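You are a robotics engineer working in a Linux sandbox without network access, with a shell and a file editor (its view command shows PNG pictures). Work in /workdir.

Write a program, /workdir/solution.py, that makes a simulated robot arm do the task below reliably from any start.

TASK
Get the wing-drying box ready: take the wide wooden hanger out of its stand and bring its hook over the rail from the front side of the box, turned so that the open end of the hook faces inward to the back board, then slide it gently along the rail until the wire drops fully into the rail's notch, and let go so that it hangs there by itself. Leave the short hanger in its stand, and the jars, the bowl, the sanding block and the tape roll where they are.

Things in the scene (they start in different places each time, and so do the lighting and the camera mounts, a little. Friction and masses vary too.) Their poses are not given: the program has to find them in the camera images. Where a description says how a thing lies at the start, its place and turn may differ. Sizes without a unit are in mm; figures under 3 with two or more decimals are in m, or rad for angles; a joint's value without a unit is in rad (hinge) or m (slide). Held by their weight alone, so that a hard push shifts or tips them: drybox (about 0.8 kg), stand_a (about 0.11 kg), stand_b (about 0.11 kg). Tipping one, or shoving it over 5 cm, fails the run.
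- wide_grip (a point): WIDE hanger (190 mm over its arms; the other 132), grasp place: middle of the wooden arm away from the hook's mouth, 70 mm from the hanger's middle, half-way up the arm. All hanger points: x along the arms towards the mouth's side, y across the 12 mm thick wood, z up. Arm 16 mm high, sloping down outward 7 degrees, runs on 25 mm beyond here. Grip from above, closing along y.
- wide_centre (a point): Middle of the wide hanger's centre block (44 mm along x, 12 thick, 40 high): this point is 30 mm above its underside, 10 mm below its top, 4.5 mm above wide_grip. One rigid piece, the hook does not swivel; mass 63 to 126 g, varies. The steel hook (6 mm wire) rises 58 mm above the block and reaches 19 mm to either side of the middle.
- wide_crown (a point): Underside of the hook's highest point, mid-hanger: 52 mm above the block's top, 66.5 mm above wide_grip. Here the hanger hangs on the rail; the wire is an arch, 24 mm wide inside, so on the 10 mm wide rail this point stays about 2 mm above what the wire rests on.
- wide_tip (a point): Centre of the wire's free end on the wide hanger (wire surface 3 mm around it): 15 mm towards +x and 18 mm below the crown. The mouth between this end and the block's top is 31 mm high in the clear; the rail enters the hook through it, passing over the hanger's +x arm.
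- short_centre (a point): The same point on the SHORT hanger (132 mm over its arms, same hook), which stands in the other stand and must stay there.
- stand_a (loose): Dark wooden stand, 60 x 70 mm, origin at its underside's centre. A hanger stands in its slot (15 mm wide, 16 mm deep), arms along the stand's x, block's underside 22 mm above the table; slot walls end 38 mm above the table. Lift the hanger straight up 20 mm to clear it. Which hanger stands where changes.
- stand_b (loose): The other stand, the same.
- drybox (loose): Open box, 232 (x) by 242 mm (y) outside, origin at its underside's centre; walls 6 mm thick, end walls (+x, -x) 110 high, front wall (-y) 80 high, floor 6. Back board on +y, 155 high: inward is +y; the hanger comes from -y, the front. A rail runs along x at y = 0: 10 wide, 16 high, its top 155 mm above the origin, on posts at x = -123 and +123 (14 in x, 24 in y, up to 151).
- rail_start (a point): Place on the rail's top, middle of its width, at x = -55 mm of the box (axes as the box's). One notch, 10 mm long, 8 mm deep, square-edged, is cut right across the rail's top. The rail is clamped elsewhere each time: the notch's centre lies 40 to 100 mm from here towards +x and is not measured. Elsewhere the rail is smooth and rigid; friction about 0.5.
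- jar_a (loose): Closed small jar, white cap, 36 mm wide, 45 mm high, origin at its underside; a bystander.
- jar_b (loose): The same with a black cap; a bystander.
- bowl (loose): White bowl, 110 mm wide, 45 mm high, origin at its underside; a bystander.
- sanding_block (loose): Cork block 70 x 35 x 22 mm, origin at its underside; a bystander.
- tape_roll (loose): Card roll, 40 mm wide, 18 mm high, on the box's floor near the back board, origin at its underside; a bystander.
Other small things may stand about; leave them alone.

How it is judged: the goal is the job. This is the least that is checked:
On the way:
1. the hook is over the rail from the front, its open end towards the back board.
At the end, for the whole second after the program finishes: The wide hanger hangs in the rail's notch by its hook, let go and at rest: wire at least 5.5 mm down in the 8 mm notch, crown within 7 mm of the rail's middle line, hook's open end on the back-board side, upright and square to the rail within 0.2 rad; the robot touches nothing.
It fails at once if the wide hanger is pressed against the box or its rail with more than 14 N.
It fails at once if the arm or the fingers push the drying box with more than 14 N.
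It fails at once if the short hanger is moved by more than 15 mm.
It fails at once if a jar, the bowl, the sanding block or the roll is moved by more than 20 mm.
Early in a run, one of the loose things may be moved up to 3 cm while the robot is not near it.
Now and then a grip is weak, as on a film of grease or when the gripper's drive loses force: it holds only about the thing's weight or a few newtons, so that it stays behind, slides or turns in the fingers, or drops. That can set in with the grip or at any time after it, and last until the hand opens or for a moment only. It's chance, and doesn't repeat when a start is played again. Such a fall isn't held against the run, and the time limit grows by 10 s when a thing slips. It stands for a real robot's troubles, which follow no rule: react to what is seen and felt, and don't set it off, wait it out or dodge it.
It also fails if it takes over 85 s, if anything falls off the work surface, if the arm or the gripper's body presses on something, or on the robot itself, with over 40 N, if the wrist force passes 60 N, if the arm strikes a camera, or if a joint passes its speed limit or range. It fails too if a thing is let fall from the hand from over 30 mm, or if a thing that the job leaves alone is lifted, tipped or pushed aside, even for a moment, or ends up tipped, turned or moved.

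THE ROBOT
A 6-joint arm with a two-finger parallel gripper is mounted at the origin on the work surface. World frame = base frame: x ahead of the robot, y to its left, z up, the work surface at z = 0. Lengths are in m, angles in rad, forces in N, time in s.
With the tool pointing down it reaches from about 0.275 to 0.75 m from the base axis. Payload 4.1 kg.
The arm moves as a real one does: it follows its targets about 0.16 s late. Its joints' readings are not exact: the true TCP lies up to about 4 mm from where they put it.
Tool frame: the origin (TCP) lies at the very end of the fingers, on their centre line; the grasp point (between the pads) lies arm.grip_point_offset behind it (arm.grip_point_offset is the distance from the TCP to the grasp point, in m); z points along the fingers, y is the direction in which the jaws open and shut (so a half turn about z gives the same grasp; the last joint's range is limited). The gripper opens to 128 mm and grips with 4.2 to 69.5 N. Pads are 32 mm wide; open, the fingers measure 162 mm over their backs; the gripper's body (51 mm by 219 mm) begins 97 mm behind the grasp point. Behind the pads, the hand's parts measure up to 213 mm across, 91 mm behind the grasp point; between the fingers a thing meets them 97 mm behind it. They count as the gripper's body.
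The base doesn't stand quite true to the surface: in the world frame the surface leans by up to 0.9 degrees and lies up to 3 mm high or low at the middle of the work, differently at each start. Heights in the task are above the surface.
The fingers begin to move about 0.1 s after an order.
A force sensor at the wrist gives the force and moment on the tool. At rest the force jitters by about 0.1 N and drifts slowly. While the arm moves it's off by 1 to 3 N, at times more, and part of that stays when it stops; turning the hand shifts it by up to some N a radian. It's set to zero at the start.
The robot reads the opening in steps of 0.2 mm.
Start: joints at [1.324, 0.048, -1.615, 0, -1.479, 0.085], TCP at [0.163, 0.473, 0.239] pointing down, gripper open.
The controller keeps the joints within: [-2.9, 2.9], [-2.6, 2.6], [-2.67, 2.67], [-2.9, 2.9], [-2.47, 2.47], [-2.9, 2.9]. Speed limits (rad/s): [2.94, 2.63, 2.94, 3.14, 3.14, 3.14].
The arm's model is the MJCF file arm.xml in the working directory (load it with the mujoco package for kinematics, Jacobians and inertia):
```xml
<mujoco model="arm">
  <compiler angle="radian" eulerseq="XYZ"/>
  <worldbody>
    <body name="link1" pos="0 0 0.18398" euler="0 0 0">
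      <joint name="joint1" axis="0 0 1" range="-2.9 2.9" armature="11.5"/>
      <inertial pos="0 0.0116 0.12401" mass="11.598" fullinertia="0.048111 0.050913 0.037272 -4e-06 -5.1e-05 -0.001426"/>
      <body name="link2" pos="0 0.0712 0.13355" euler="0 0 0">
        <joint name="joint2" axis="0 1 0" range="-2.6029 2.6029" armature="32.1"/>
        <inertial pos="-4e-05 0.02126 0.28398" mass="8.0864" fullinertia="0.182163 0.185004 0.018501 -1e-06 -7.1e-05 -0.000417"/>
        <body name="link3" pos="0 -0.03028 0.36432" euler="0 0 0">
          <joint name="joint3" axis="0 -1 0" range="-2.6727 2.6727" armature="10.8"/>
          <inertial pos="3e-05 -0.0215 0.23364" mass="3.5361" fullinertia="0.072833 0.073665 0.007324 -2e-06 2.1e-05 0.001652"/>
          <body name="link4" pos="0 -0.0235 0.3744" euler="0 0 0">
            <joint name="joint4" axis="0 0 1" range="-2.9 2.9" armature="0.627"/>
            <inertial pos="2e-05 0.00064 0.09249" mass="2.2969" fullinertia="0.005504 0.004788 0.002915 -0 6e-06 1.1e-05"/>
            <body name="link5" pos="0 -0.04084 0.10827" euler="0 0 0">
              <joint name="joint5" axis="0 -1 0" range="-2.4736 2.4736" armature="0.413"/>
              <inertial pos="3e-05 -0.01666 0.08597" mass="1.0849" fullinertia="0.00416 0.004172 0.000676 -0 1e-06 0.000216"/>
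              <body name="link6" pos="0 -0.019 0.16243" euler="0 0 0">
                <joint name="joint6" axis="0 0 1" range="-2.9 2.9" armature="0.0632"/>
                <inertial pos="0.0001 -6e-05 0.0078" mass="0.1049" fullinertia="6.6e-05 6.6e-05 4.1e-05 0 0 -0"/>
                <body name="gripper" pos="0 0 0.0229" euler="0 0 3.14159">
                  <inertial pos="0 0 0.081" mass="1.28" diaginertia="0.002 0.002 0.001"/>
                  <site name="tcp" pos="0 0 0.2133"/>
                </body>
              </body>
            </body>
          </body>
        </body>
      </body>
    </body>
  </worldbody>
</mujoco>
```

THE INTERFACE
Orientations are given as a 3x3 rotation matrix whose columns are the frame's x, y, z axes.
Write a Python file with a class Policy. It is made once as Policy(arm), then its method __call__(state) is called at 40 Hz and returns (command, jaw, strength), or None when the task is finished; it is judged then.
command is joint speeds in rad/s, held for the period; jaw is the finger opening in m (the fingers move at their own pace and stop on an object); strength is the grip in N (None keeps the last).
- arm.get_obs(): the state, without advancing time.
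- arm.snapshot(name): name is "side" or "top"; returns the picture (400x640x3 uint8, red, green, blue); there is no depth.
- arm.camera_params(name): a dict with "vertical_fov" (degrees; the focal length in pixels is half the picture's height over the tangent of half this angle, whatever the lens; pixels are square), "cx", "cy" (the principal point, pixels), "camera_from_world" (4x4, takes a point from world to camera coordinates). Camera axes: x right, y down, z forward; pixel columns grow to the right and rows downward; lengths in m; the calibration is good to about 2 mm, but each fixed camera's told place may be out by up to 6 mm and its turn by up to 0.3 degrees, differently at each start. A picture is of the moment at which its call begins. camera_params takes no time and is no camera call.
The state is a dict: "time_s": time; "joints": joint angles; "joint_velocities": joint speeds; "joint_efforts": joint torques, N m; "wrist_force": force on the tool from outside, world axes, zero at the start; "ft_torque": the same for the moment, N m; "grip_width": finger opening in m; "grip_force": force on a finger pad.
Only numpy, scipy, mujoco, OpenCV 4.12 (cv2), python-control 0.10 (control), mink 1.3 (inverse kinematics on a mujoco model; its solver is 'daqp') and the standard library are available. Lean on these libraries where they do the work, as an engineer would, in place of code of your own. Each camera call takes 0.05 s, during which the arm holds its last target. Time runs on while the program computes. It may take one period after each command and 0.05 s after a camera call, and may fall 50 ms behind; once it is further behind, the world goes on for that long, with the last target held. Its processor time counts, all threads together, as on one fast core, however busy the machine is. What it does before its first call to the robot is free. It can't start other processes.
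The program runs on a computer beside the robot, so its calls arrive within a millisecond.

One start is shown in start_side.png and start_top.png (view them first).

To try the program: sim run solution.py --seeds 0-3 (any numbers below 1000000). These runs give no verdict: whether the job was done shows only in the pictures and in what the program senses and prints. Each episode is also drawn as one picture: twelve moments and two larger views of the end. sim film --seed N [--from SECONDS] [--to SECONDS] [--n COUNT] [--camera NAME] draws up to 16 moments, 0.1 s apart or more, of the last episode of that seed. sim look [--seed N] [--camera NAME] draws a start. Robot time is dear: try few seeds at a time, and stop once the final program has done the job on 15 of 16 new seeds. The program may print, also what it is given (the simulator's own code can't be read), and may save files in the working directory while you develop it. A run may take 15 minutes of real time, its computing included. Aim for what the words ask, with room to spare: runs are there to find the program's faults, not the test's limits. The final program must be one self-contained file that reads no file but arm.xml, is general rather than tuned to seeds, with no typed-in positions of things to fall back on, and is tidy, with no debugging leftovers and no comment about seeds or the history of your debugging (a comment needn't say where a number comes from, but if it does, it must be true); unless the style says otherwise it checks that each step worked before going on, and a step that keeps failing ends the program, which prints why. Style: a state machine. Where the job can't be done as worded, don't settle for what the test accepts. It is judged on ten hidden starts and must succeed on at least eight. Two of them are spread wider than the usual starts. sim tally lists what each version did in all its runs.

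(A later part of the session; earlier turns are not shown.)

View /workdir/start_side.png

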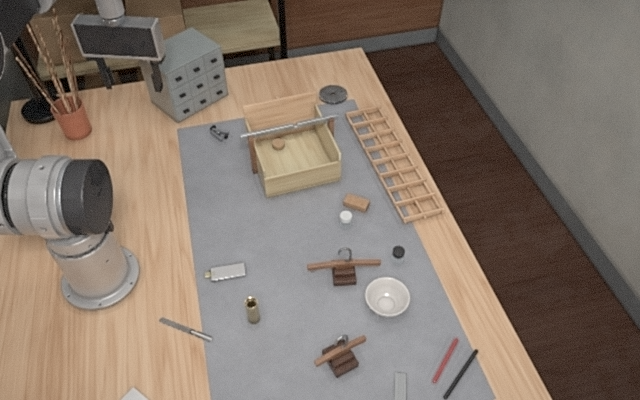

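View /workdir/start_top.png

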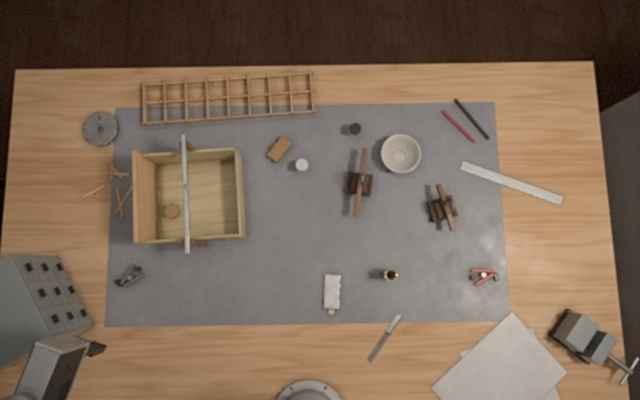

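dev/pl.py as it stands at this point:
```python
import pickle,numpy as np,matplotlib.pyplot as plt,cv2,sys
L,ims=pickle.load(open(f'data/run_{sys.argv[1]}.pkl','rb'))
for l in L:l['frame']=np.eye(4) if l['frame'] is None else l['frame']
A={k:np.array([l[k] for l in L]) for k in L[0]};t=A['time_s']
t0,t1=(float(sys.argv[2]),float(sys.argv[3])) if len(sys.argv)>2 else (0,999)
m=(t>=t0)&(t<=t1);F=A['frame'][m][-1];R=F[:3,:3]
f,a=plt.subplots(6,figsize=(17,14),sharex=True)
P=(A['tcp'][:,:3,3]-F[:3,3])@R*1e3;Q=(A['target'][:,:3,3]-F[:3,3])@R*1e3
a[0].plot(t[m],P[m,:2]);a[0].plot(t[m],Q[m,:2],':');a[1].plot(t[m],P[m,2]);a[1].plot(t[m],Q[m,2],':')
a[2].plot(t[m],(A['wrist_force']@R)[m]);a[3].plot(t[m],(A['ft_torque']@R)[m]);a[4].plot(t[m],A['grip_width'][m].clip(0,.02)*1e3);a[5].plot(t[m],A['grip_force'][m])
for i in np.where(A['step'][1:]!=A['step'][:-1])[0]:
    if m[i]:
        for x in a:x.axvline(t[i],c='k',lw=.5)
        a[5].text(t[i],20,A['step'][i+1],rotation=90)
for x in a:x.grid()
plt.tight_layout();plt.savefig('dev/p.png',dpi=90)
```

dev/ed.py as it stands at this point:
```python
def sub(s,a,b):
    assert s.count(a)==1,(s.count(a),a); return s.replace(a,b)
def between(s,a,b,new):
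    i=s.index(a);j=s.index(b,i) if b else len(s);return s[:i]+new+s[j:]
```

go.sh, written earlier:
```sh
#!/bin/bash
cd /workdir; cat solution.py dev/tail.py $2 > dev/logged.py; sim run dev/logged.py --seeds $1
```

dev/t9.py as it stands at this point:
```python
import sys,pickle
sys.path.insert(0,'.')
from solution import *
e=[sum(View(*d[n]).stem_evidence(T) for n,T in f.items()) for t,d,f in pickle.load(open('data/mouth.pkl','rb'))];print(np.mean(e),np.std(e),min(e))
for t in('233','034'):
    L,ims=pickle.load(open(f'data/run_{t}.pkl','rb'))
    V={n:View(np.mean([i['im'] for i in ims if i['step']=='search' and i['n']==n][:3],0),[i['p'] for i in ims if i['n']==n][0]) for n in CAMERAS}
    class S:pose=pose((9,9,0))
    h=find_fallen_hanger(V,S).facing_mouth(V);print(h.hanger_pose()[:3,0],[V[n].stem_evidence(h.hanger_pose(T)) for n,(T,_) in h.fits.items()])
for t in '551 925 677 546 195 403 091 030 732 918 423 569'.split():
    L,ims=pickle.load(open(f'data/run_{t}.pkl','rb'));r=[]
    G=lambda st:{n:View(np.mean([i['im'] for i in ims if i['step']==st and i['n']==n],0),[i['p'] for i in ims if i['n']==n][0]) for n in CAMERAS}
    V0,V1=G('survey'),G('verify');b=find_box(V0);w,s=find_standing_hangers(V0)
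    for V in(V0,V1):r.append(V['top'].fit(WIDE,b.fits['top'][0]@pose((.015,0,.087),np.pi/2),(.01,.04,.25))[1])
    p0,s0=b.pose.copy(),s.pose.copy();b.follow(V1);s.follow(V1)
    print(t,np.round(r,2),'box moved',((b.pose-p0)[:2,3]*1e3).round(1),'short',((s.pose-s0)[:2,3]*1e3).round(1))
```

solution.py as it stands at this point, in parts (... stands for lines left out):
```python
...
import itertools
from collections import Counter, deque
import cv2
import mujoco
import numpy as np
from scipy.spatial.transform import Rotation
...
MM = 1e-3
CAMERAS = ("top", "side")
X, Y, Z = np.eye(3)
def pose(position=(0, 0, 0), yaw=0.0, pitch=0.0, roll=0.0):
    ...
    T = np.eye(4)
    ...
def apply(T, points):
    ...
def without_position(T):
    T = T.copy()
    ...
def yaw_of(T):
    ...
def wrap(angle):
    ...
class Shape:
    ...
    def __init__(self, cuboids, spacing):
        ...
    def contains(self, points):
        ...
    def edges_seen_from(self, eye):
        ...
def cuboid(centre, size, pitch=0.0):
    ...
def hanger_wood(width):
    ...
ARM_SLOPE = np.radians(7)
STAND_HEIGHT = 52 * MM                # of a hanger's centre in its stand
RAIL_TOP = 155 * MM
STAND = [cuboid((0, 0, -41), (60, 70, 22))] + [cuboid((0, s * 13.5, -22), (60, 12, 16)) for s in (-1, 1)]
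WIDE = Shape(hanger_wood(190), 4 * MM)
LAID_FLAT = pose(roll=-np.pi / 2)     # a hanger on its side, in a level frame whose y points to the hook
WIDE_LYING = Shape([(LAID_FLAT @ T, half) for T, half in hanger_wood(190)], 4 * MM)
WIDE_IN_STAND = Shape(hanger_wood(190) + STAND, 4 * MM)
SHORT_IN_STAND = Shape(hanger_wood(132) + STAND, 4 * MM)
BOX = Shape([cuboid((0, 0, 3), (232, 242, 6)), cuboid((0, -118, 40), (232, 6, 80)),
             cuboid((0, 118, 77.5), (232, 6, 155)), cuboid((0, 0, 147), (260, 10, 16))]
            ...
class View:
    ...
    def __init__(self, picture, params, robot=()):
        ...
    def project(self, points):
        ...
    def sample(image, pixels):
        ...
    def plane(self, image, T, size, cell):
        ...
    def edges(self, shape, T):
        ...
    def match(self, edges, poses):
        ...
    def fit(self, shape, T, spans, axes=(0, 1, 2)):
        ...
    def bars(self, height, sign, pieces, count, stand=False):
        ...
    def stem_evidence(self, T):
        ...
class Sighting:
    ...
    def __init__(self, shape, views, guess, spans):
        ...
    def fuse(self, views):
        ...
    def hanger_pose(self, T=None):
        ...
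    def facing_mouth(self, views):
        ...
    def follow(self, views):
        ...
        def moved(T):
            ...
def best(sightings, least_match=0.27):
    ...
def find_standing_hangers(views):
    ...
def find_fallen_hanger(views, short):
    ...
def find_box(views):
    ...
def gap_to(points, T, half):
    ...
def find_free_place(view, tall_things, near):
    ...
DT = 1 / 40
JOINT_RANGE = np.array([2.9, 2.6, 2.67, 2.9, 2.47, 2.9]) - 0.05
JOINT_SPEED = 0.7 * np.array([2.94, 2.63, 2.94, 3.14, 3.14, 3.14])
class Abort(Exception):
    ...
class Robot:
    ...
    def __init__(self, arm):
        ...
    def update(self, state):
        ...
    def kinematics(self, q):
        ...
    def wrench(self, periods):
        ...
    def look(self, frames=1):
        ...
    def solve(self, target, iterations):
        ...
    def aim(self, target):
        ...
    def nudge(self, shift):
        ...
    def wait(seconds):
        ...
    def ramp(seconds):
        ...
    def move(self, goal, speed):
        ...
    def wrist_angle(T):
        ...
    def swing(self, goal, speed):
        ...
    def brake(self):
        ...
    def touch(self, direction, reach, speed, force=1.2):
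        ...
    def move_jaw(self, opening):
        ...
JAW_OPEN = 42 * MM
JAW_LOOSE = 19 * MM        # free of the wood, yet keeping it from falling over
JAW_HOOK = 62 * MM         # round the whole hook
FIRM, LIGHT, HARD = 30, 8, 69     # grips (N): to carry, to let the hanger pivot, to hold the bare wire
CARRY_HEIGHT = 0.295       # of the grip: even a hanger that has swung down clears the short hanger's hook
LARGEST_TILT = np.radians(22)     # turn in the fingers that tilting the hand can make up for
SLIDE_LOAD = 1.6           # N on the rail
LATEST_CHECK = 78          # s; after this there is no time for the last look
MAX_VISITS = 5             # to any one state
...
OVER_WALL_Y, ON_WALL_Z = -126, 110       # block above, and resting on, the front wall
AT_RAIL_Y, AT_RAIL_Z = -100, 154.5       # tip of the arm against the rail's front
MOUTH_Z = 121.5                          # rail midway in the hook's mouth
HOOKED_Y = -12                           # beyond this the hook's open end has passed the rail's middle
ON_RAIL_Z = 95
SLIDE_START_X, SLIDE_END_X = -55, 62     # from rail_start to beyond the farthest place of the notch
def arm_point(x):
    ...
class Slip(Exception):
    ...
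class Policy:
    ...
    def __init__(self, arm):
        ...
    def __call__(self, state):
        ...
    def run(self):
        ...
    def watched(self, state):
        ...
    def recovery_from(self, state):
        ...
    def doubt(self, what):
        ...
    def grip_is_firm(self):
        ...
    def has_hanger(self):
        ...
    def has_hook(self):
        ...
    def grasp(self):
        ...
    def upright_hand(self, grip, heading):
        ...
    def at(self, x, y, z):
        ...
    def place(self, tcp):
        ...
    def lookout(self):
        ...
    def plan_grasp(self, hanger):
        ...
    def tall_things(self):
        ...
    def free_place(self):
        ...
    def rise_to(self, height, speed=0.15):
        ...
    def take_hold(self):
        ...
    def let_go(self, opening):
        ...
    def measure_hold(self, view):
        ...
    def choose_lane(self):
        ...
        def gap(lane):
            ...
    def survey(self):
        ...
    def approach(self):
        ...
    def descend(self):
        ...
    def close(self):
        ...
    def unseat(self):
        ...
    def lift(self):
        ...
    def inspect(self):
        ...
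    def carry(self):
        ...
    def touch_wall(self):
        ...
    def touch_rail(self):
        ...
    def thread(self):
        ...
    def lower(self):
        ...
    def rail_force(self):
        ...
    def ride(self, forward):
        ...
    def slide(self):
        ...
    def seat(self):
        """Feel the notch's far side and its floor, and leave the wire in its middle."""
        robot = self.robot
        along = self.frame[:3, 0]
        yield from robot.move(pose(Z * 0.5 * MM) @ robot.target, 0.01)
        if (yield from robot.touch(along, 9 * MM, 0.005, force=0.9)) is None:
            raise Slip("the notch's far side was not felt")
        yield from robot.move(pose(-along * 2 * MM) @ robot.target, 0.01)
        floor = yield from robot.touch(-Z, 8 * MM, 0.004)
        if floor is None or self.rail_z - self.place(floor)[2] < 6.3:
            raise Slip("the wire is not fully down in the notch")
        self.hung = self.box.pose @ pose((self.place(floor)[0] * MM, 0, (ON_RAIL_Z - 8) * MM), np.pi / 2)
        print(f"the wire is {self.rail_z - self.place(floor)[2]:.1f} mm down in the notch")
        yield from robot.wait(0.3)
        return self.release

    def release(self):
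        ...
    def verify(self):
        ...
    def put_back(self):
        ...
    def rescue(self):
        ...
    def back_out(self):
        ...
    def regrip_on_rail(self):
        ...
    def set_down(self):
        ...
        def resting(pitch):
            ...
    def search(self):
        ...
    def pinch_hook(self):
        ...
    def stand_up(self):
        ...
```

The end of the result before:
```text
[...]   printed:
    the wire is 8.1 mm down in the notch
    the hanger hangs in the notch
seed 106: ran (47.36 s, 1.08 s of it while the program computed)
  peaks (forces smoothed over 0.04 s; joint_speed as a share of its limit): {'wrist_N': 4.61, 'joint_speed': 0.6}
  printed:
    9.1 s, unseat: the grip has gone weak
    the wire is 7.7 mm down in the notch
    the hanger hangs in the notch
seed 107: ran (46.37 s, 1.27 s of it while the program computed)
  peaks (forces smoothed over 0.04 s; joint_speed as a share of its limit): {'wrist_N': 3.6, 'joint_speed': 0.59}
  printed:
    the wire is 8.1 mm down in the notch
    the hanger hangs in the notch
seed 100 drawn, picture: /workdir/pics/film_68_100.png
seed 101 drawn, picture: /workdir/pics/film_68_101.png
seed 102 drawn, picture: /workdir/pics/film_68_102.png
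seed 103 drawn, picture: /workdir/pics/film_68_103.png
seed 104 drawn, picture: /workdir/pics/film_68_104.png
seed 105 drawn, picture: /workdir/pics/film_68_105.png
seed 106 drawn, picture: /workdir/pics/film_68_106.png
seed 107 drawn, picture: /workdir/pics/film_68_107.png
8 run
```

```bash
cd /workdir; cp pics/film_68_100.png dev/f100.png; dev/go.sh 100 | tee dev/out.txt | grep -v -E 'stem|moved'; T=$(grep ' log ' dev/out.txt | awk '{print $2}'); python dev/pl.py $T 35 44
```

View /workdir/dev/p.png

View /workdir/dev/f100.png

```text
seed 100: ran (60.84 s, 1.22 s of it while the program computed)
  peaks (forces smoothed over 0.04 s; joint_speed as a share of its limit): {'wrist_N': 3.75, 'joint_speed': 0.6}
  printed:
    [0.0 survey]
    [0.0 approach]
    [5.4 descend]
    [7.8 close]
    [8.9 unseat]
    load [-0.097 -0.057 -1.019 -0.005 -0.06  -0.005] 0.060211425869684136
    [9.7 lift]
    [12.5 inspect]
    [12.8 carry]
    [15.7 touch_wall]
    dz 0.7907691850055159 lane -55
    [19.9 touch_rail]
    dy 7.902062452696484
    [24.0 thread]
    [27.3 lower]
    on rail [-54.46726191   0.51831686  95.79981867]
    [29.4 slide]
    [39.8 seat]
    far side [28.10588887  1.80245421 89.98812666]
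    41.4 s, seat: the wire is not fully down in the notch
    [41.4 regrip_on_rail]
    [45.8 lower]
    on rail [  6.60289332   0.40612107 100.50131376]
    [47.2 slide]
    [50.6 seat]
    far side [30.10299931  0.37118732 96.26116056]
    the wire is 8.1 mm down in the notch
    [54.0 release]
    [58.6 verify]
    verify [0.0008 0.0031 0.    ] -0.009788831598612546 0.2222773906255262
    gain 0.195338931343321
    the hanger hangs in the notch
    [59.2 end]
    log 395
seed 100 drawn, picture: /workdir/pics/film_69_100.png
1 run
```

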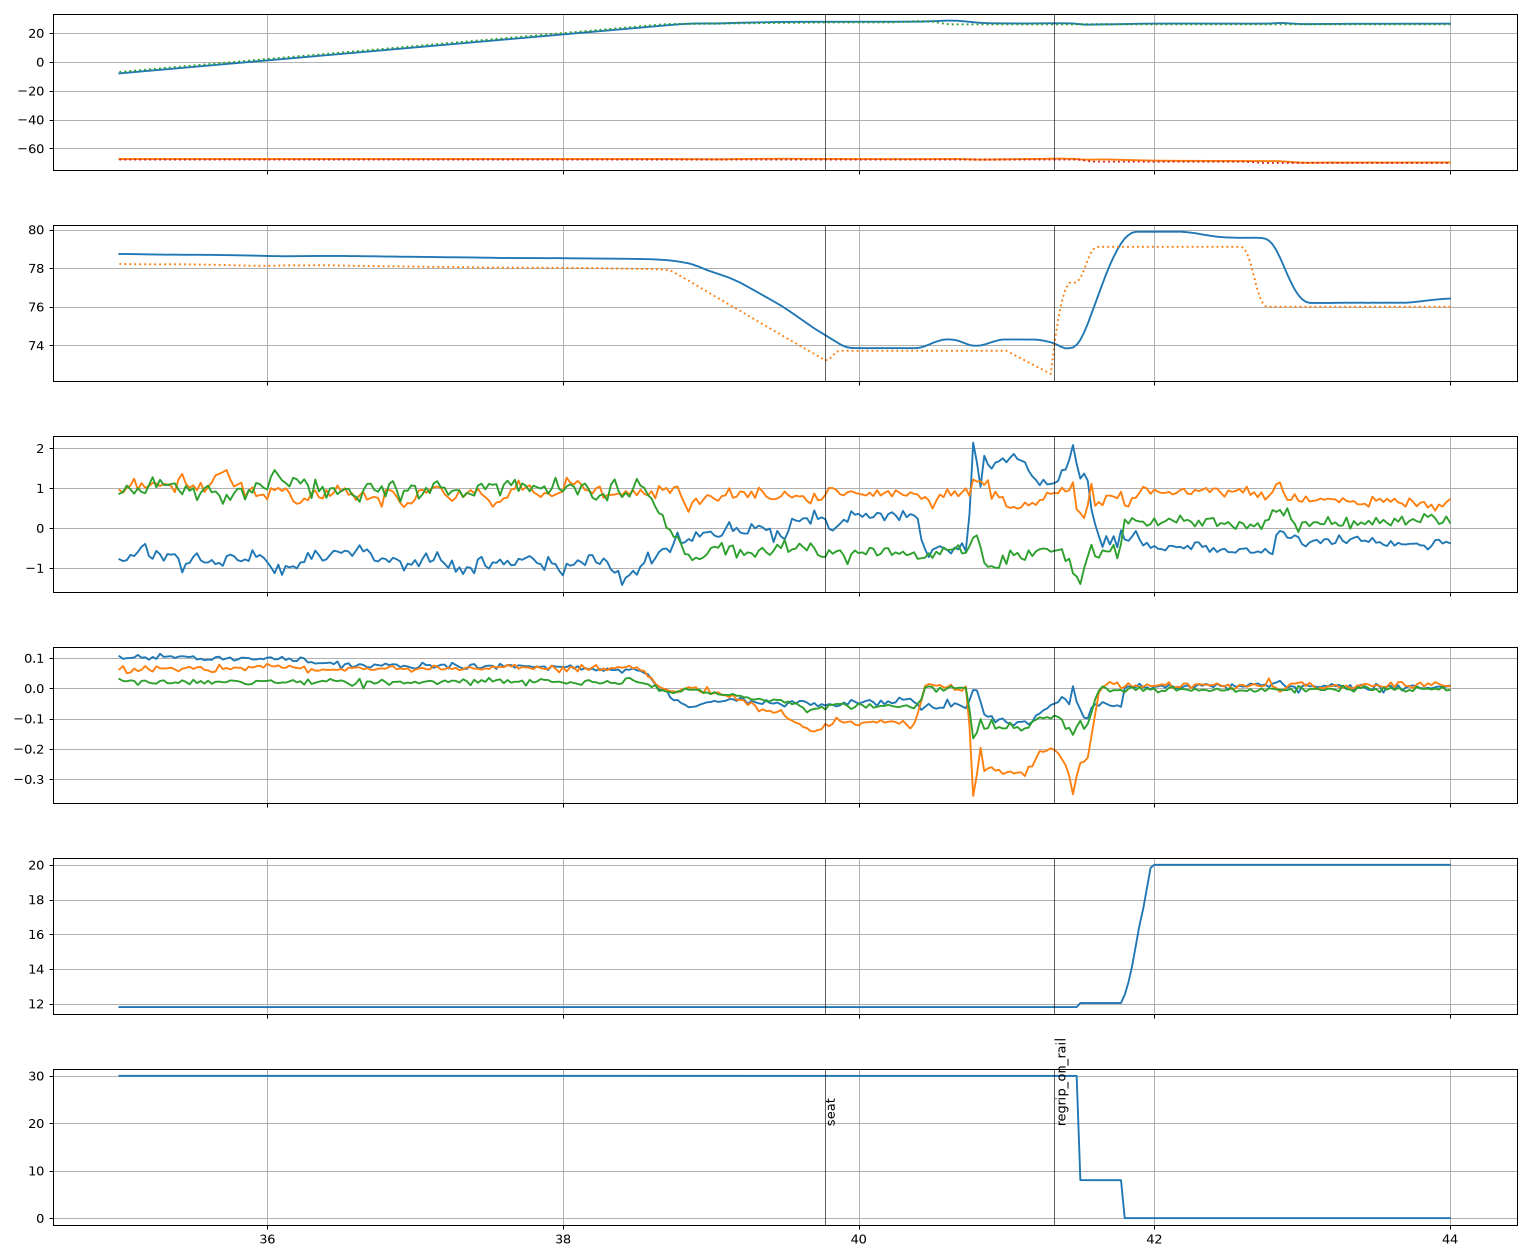

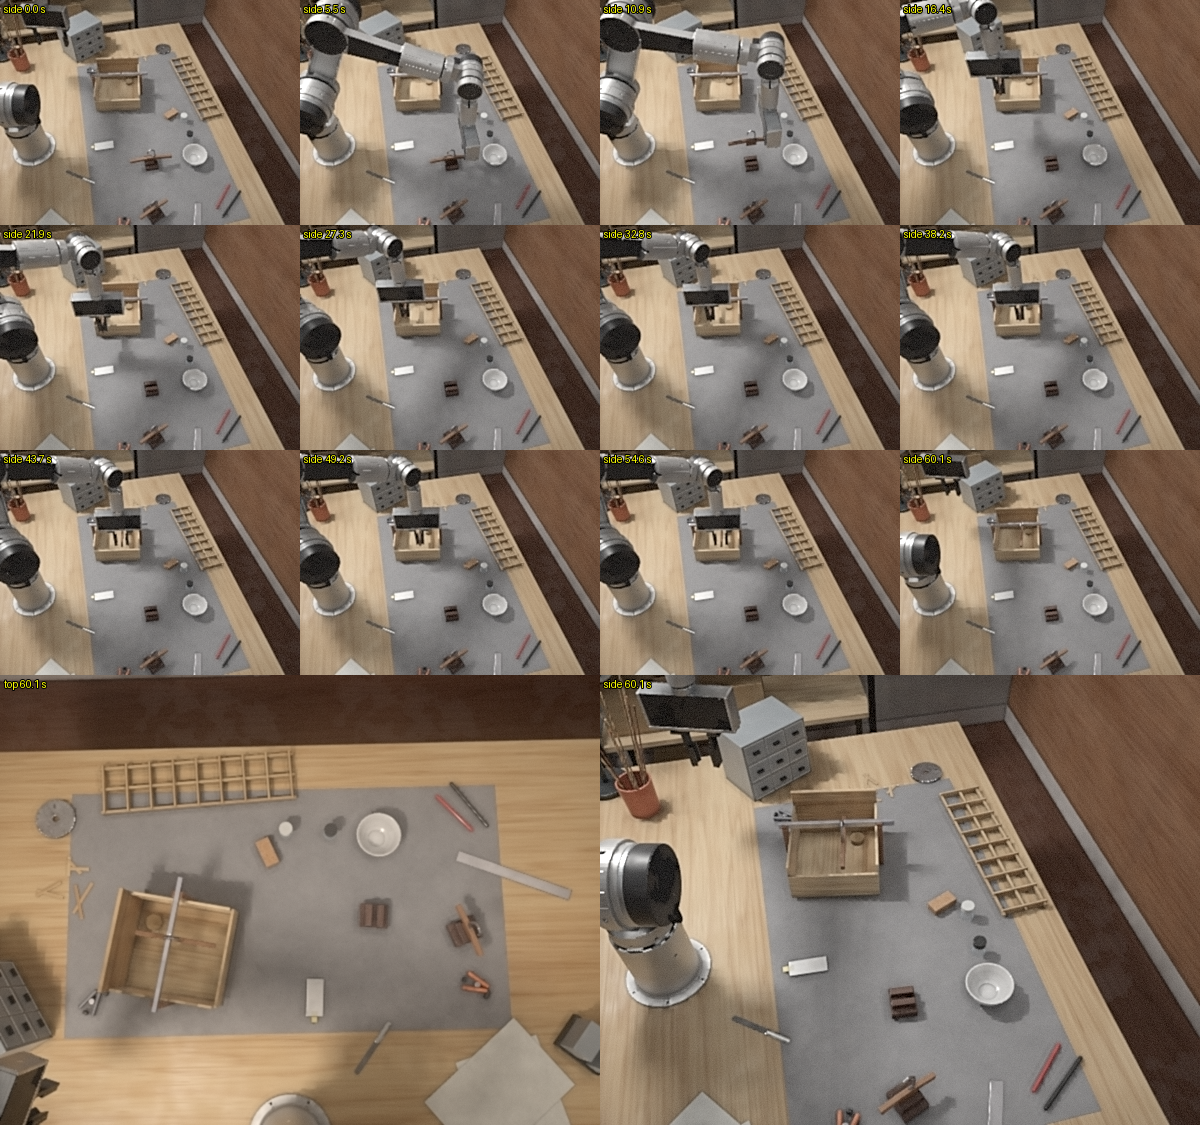

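```bash
cd /workdir; python - <<'E'
import sys;sys.path.insert(0,'dev')
from ed import *
j=open('dev/job.py').read()
j=between(j,'        along = self.frame[:3, 0]\n        yield from robot.move(pose(Z * 0.5','        floor =','''        along, inward = self.frame[:3, 0], self.frame[:3, 1]
        yield from robot.move(pose(Z * 0.5 * MM) @ robot.target, 0.01)
        yield from robot.wait(0.2)
        for _ in range(round(2 / DT)):
            robot.nudge(along * 5 * MM * DT)
            yield
            # Against the free reading, since the wire may start out leaning on the near side.
            if (robot.wrench(2) - self.free_wrench)[3:] @ inward > 0.08:
                break
        else:
            raise Slip("the notch's far side was not felt")
        print("far side", self.place(robot.tcp))  # DEV
        overrun = along @ (robot.target - robot.tcp)[:3, 3]
        yield from robot.move(pose(-along * (overrun + 2 * MM)) @ robot.target, 0.02)
''')
open('dev/job.py','w').write(j)
E
dev/go.sh 100 | grep -E 'seed|peaks|far|wire|hang|gave'; sim run solution.py --seeds 200-207 | grep -v -E 'printed|drawn'
```

```text
seed 100: ran (49.94 s, 1.29 s of it while the program computed)
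  peaks (forces smoothed over 0.04 s; joint_speed as a share of its limit): {'wrist_N': 4.2, 'joint_speed': 0.6}
    far side [32.27052833  1.9719601  90.19880276]
    the wire is 8.1 mm down in the notch
    the hanger hangs in the notch
seed 100 drawn, picture: /workdir/pics/film_70_100.png
seed 200: ran (44.73 s, 1.38 s of it while the program computed)
  peaks (forces smoothed over 0.04 s; joint_speed as a share of its limit): {'wrist_N': 4.15, 'joint_speed': 0.59}
    the wire is 7.8 mm down in the notch
    the hanger hangs in the notch
seed 201: ran (46.96 s, 1.23 s of it while the program computed)
  peaks (forces smoothed over 0.04 s; joint_speed as a share of its limit): {'wrist_N': 4.91, 'joint_speed': 0.6}
    the wire is 7.7 mm down in the notch
    the hanger hangs in the notch
seed 202: ran (43.82 s, 1.34 s of it while the program computed)
  peaks (forces smoothed over 0.04 s; joint_speed as a share of its limit): {'wrist_N': 4.57, 'joint_speed': 0.59}
    the wire is 7.9 mm down in the notch
    the hanger hangs in the notch
seed 203: ran (48.78 s, 1.32 s of it while the program computed)
  peaks (forces smoothed over 0.04 s; joint_speed as a share of its limit): {'wrist_N': 4.01, 'joint_speed': 0.54}
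    12.0 s, lift: the grip has gone weak
    the wire is 7.8 mm down in the notch
    the hanger hangs in the notch
seed 204: ran (51.53 s, 1.43 s of it while the program computed)
  peaks (forces smoothed over 0.04 s; joint_speed as a share of its limit): {'wrist_N': 5.13, 'joint_speed': 0.6}
    9.1 s, unseat: the grip has gone weak
    the wire is 7.9 mm down in the notch
    the hanger hangs in the notch
seed 205: ran (46.5 s, 1.32 s of it while the program computed)
  peaks (forces smoothed over 0.04 s; joint_speed as a share of its limit): {'wrist_N': 3.78, 'joint_speed': 0.6}
    the wire is 7.9 mm down in the notch
    the hanger hangs in the notch
seed 206: ran (47.55 s, 1.2 s of it while the program computed)
  peaks (forces smoothed over 0.04 s; joint_speed as a share of its limit): {'wrist_N': 4.45, 'joint_speed': 0.59}
    the wire is 7.8 mm down in the notch
    the hanger hangs in the notch
seed 207: ran (49.22 s, 1.27 s of it while the program computed)
  peaks (forces smoothed over 0.04 s; joint_speed as a share of its limit): {'wrist_N': 3.99, 'joint_speed': 0.59}
    the wire is 8.1 mm down in the notch
    the hanger hangs in the notch
8 run
```

```bash
cd /workdir; sim run solution.py --seeds 208-215 | grep -v -E 'printed|drawn'; python - <<'E'
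import cv2,glob,numpy as np
O=[]
for s in range(200,216):
    im=cv2.imread(sorted(glob.glob(f'pics/film_*_{s}.png'))[-1])
    a=cv2.resize(im[40:225,60:260],(290,268),interpolation=cv2.INTER_CUBIC);e=cv2.resize(im[490:675,960:1160],(290,268),interpolation=cv2.INTER_CUBIC)
    t=cv2.resize(im[780:1048,90:530],(400,268));o=np.hstack([a,e,t]);cv2.putText(o,str(s),(5,25),0,.8,(0,255,255),2);O.append(o)
for h in(0,1):cv2.imwrite(f'dev/end{h}.png',np.vstack([np.hstack(O[i:i+2]) for i in range(8*h,8*h+8,2)]))
E
sim tally solution.py | tail -25
```

View /workdir/dev/end0.png

View /workdir/dev/end1.png

```text
seed 208: ran (42.53 s, 1.23 s of it while the program computed)
  peaks (forces smoothed over 0.04 s; joint_speed as a share of its limit): {'wrist_N': 4.01, 'joint_speed': 0.59}
    the wire is 8.2 mm down in the notch
    the hanger hangs in the notch
seed 209: ran (44.39 s, 1.32 s of it while the program computed)
  peaks (forces smoothed over 0.04 s; joint_speed as a share of its limit): {'wrist_N': 4.5, 'joint_speed': 0.6}
    the wire is 8.2 mm down in the notch
    the hanger hangs in the notch
seed 210: ran (50.38 s, 1.31 s of it while the program computed)
  peaks (forces smoothed over 0.04 s; joint_speed as a share of its limit): {'wrist_N': 4.25, 'joint_speed': 0.6}
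    the wire is 8.0 mm down in the notch
    the hanger hangs in the notch
seed 211: ran (43.84 s, 1.09 s of it while the program computed)
  peaks (forces smoothed over 0.04 s; joint_speed as a share of its limit): {'wrist_N': 4.43, 'joint_speed': 0.59}
    the wire is 8.0 mm down in the notch
    the hanger hangs in the notch
seed 212: ran (44.19 s, 1.19 s of it while the program computed)
  peaks (forces smoothed over 0.04 s; joint_speed as a share of its limit): {'wrist_N': 3.04, 'joint_speed': 0.59}
    the wire is 7.8 mm down in the notch
    the hanger hangs in the notch
seed 213: ran (46.47 s, 1.34 s of it while the program computed)
  peaks (forces smoothed over 0.04 s; joint_speed as a share of its limit): {'wrist_N': 3.77, 'joint_speed': 0.6}
    the wire is 7.9 mm down in the notch
    the hanger hangs in the notch
seed 214: ran (44.94 s, 1.17 s of it while the program computed)
  peaks (forces smoothed over 0.04 s; joint_speed as a share of its limit): {'wrist_N': 5.36, 'joint_speed': 0.6}
    the wire is 7.8 mm down in the notch
    the hanger hangs in the notch
seed 215: ran (48.99 s, 1.19 s of it while the program computed)
  peaks (forces smoothed over 0.04 s; joint_speed as a share of its limit): {'wrist_N': 4.74, 'joint_speed': 0.59}
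    the wire is 8.1 mm down in the notch
    the hanger hangs in the notch
8 run
versions 1-13: 47 runs
version 14, dev/logged.py: 1 runs, on seeds 19; peak wrist force 5 N, highest fall 0 mm, largest shift of a thing to be left alone 8 mm
version 15, dev/logged.py: 1 runs, on seeds 14; peak wrist force 3 N, highest fall 0 mm, largest shift of a thing to be left alone 4 mm
version 16, dev/logged.py: 1 runs, on seeds 16; peak wrist force 3 N, highest fall 1 mm, largest shift of a thing to be left alone 2 mm
version 17, dev/logged.py: 1 runs, on seeds 22; peak wrist force 2 N, highest fall 0 mm, largest shift of a thing to be left alone 2 mm
version 18, dev/logged.py: 2 runs, on seeds 2,12; peak wrist force 15 N, highest fall 33 mm, largest shift of a thing to be left alone 6 mm
version 19, dev/logged.py: 3 runs, on seeds 12,20,23; peak wrist force 61 N, highest fall 4 mm, largest shift of a thing to be left alone 5 mm
version 20, dev/logged.py: 2 runs, on seeds 12,23; peak wrist force 4 N, highest fall 0 mm, largest shift of a thing to be left alone 6 mm
version 21, dev/logged.py: 2 runs, on seeds 12,23; peak wrist force 15 N, highest fall 41 mm, largest shift of a thing to be left alone 6 mm
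version 22, solution.py: 8 runs, on seeds 100-107; peak wrist force 5 N, highest fall 4 mm, largest shift of a thing to be left alone 12 mm
version 23, dev/logged.py: 1 runs, on seeds 100; peak wrist force 4 N, highest fall 4 mm, largest shift of a thing to be left alone 4 mm
version 24, dev/logged.py: 1 runs, on seeds 100; peak wrist force 4 N, highest fall 0 mm, largest shift of a thing to be left alone 5 mm
version 25, solution.py as it stands: 16 runs, on seeds 200-215; peak wrist force 5 N, highest fall 0 mm, largest shift of a thing to be left alone 8 mm
```

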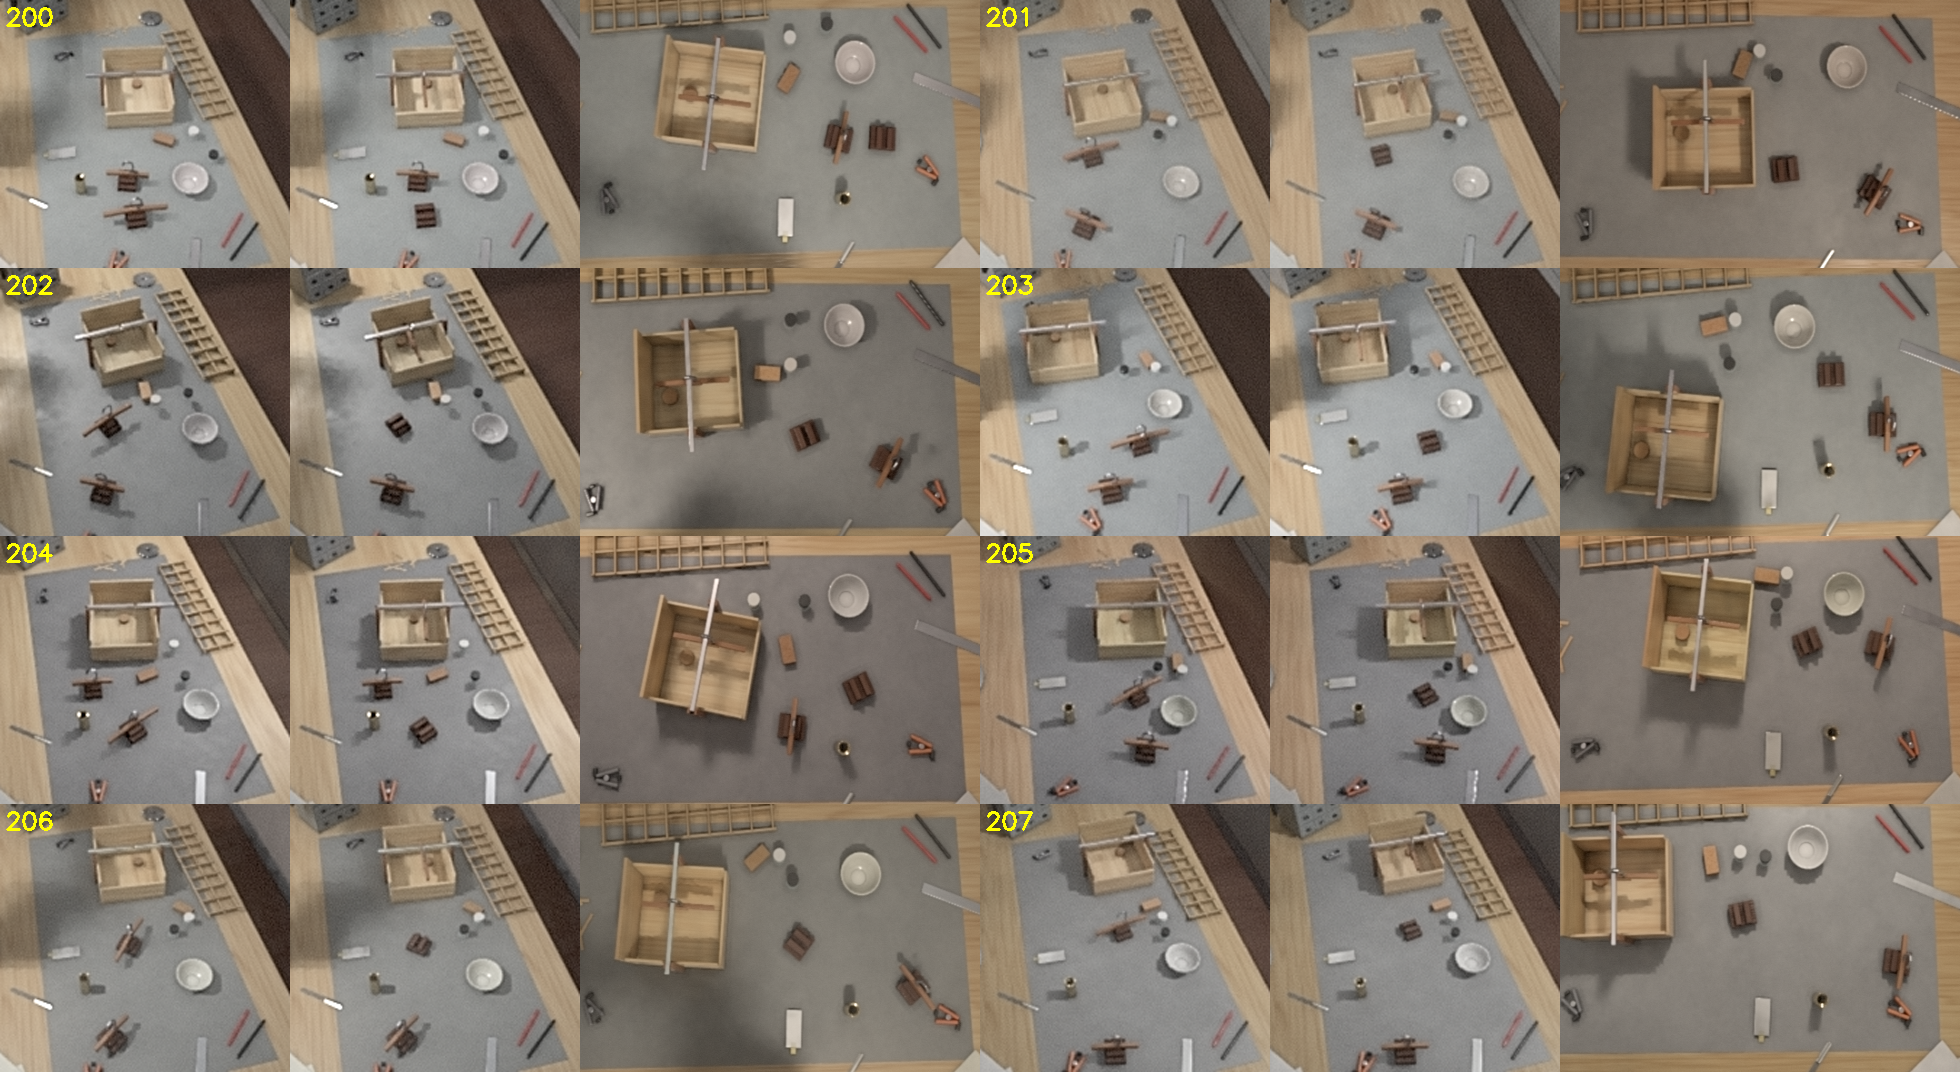

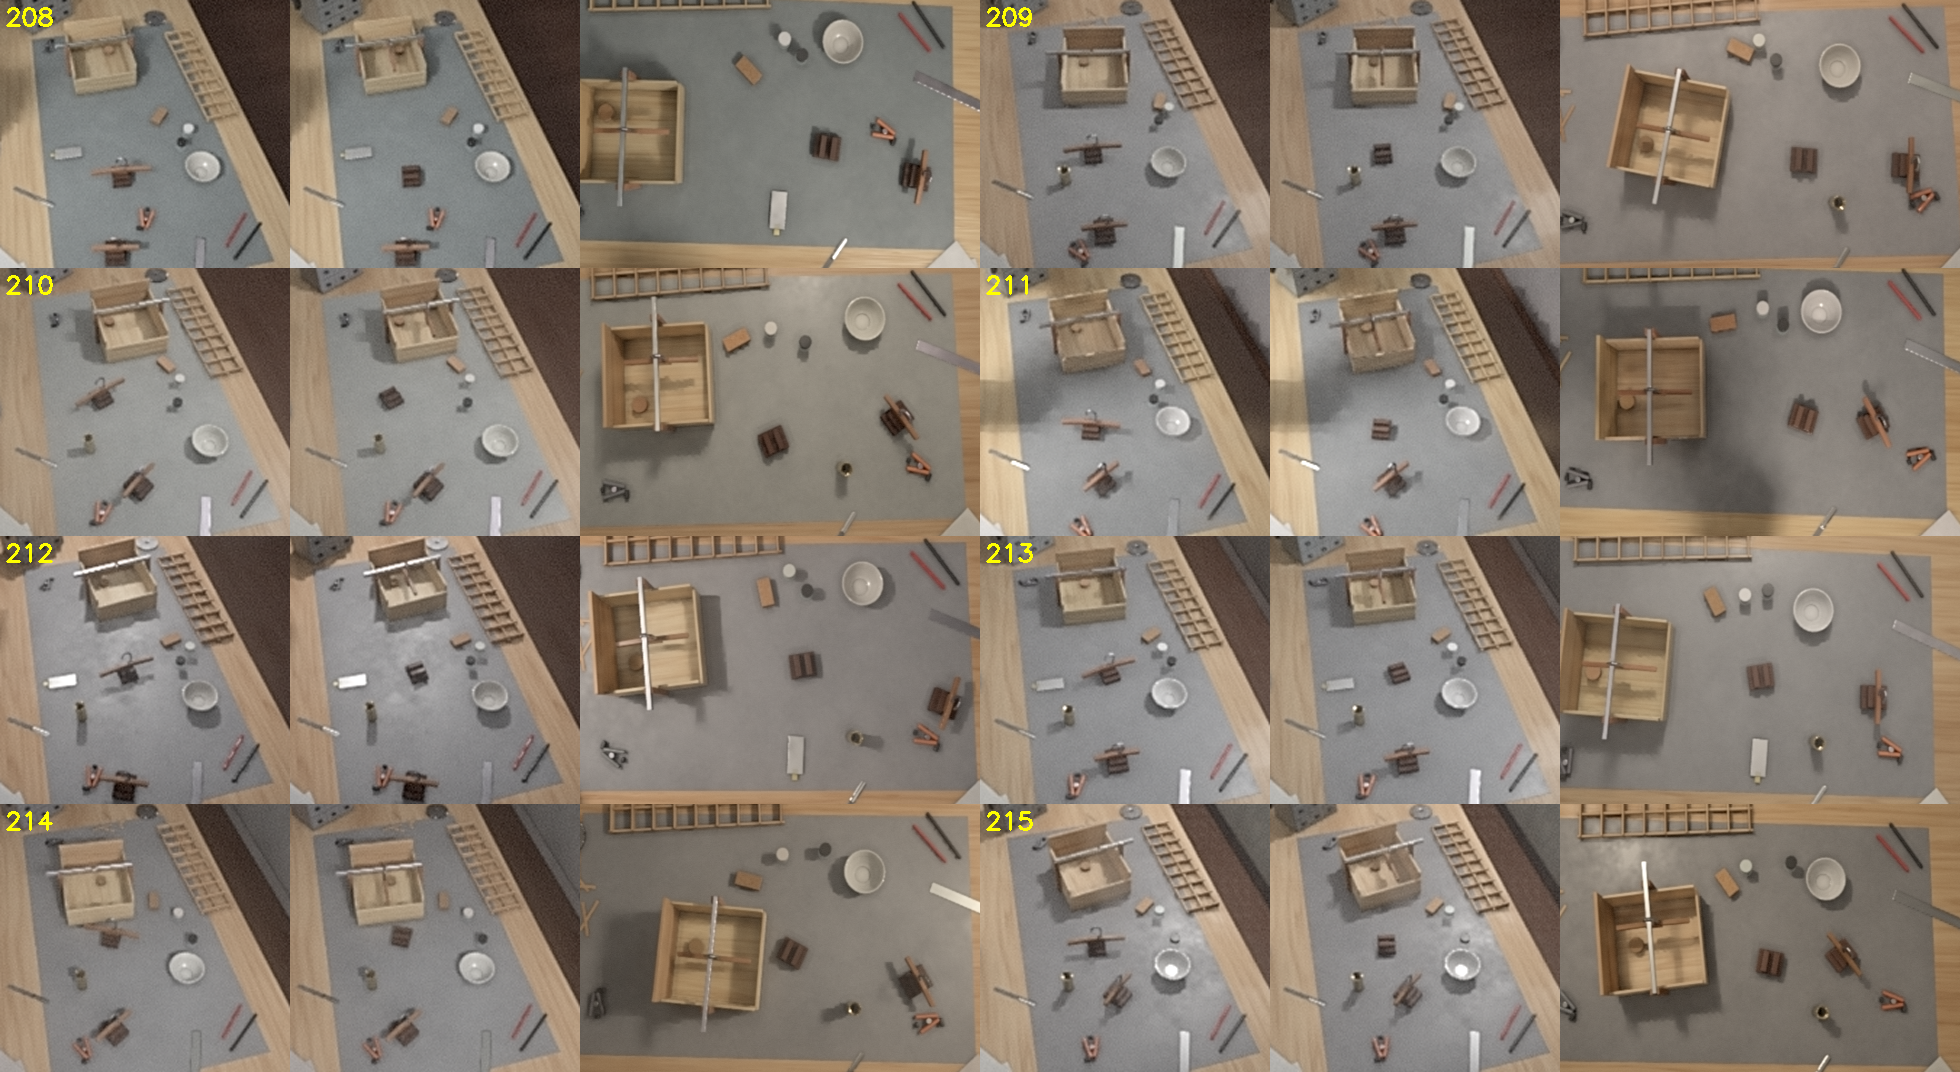

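```bash
cd /workdir; cat > dev/t11.py <<'E'
import sys,pickle,matplotlib.pyplot as plt
sys.path.insert(0,'.')
from solution import *
ST=Shape(STAND,4*MM);tags=sys.argv[1:];f,a=plt.subplots(len(tags),figsize=(14,2.2*len(tags)));O=[]
for x,t in zip(a,tags):
    L,ims=pickle.load(open(f'data/run_{t}.pkl','rb'))
    I=lambda st,n:np.mean([i['im'] for i in ims if i['step']==st and i['n']==n],0)
    G=lambda st:{n:View(I(st,n),[i['p'] for i in ims if i['n']==n][0]) for n in CAMERAS}
    V0,V1=G('survey'),G('verify');w,s=find_standing_hangers(V0);T0=w.fits['top'][0]
    T1=V1['top'].fit(ST,T0,(.015,.015,.2))[0];D=np.linalg.inv(T0)@T1
    print(t,'stand',(D[:2,3]*1e3).round(1),np.degrees(yaw_of(D)).round(1))
    C=[l for l in L if l['step']=='close'][:45];M=np.array([l['ft_torque']@l['tcp'][:3,:3] for l in C]);M-=M[:6].mean(0)
    x.plot(M);x.plot([l['grip_width']*4 for l in C],'k');x.set_ylim(-.2,.2);x.grid()
plt.tight_layout();plt.savefig('dev/p.png',dpi=80)
E
python dev/t11.py 395 030 925 546 403 918
```

View /workdir/dev/p.png

```text
395 stand [-1.1  6.2] -0.3
030 stand [-0.  -7.5] -1.6
925 stand [-0.3 -4.1] -0.4
546 stand [-0.3  4.2] 0.3
403 stand [ 0.6 -0.2] -1.2
918 stand [0.2 5.3] -0.7
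```

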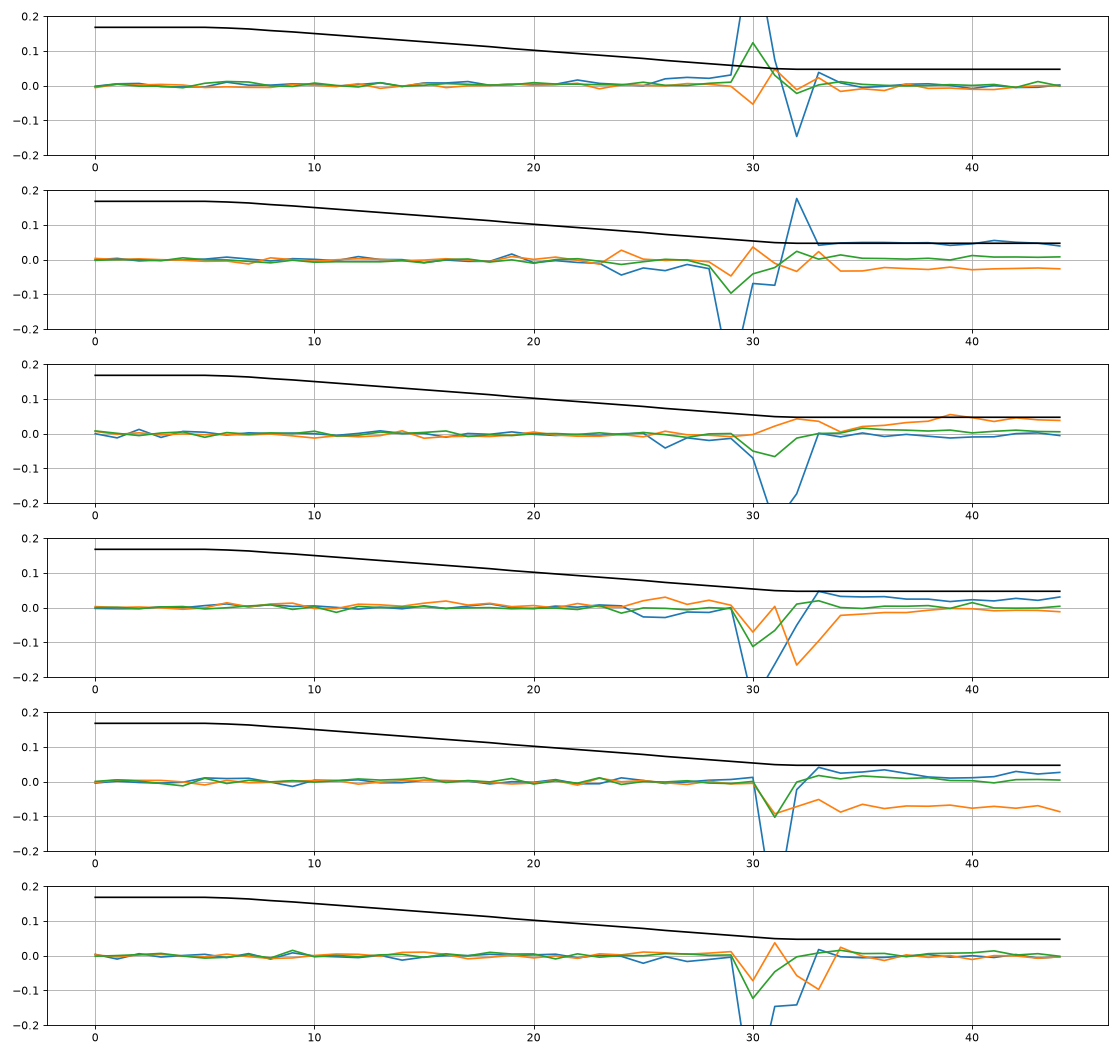

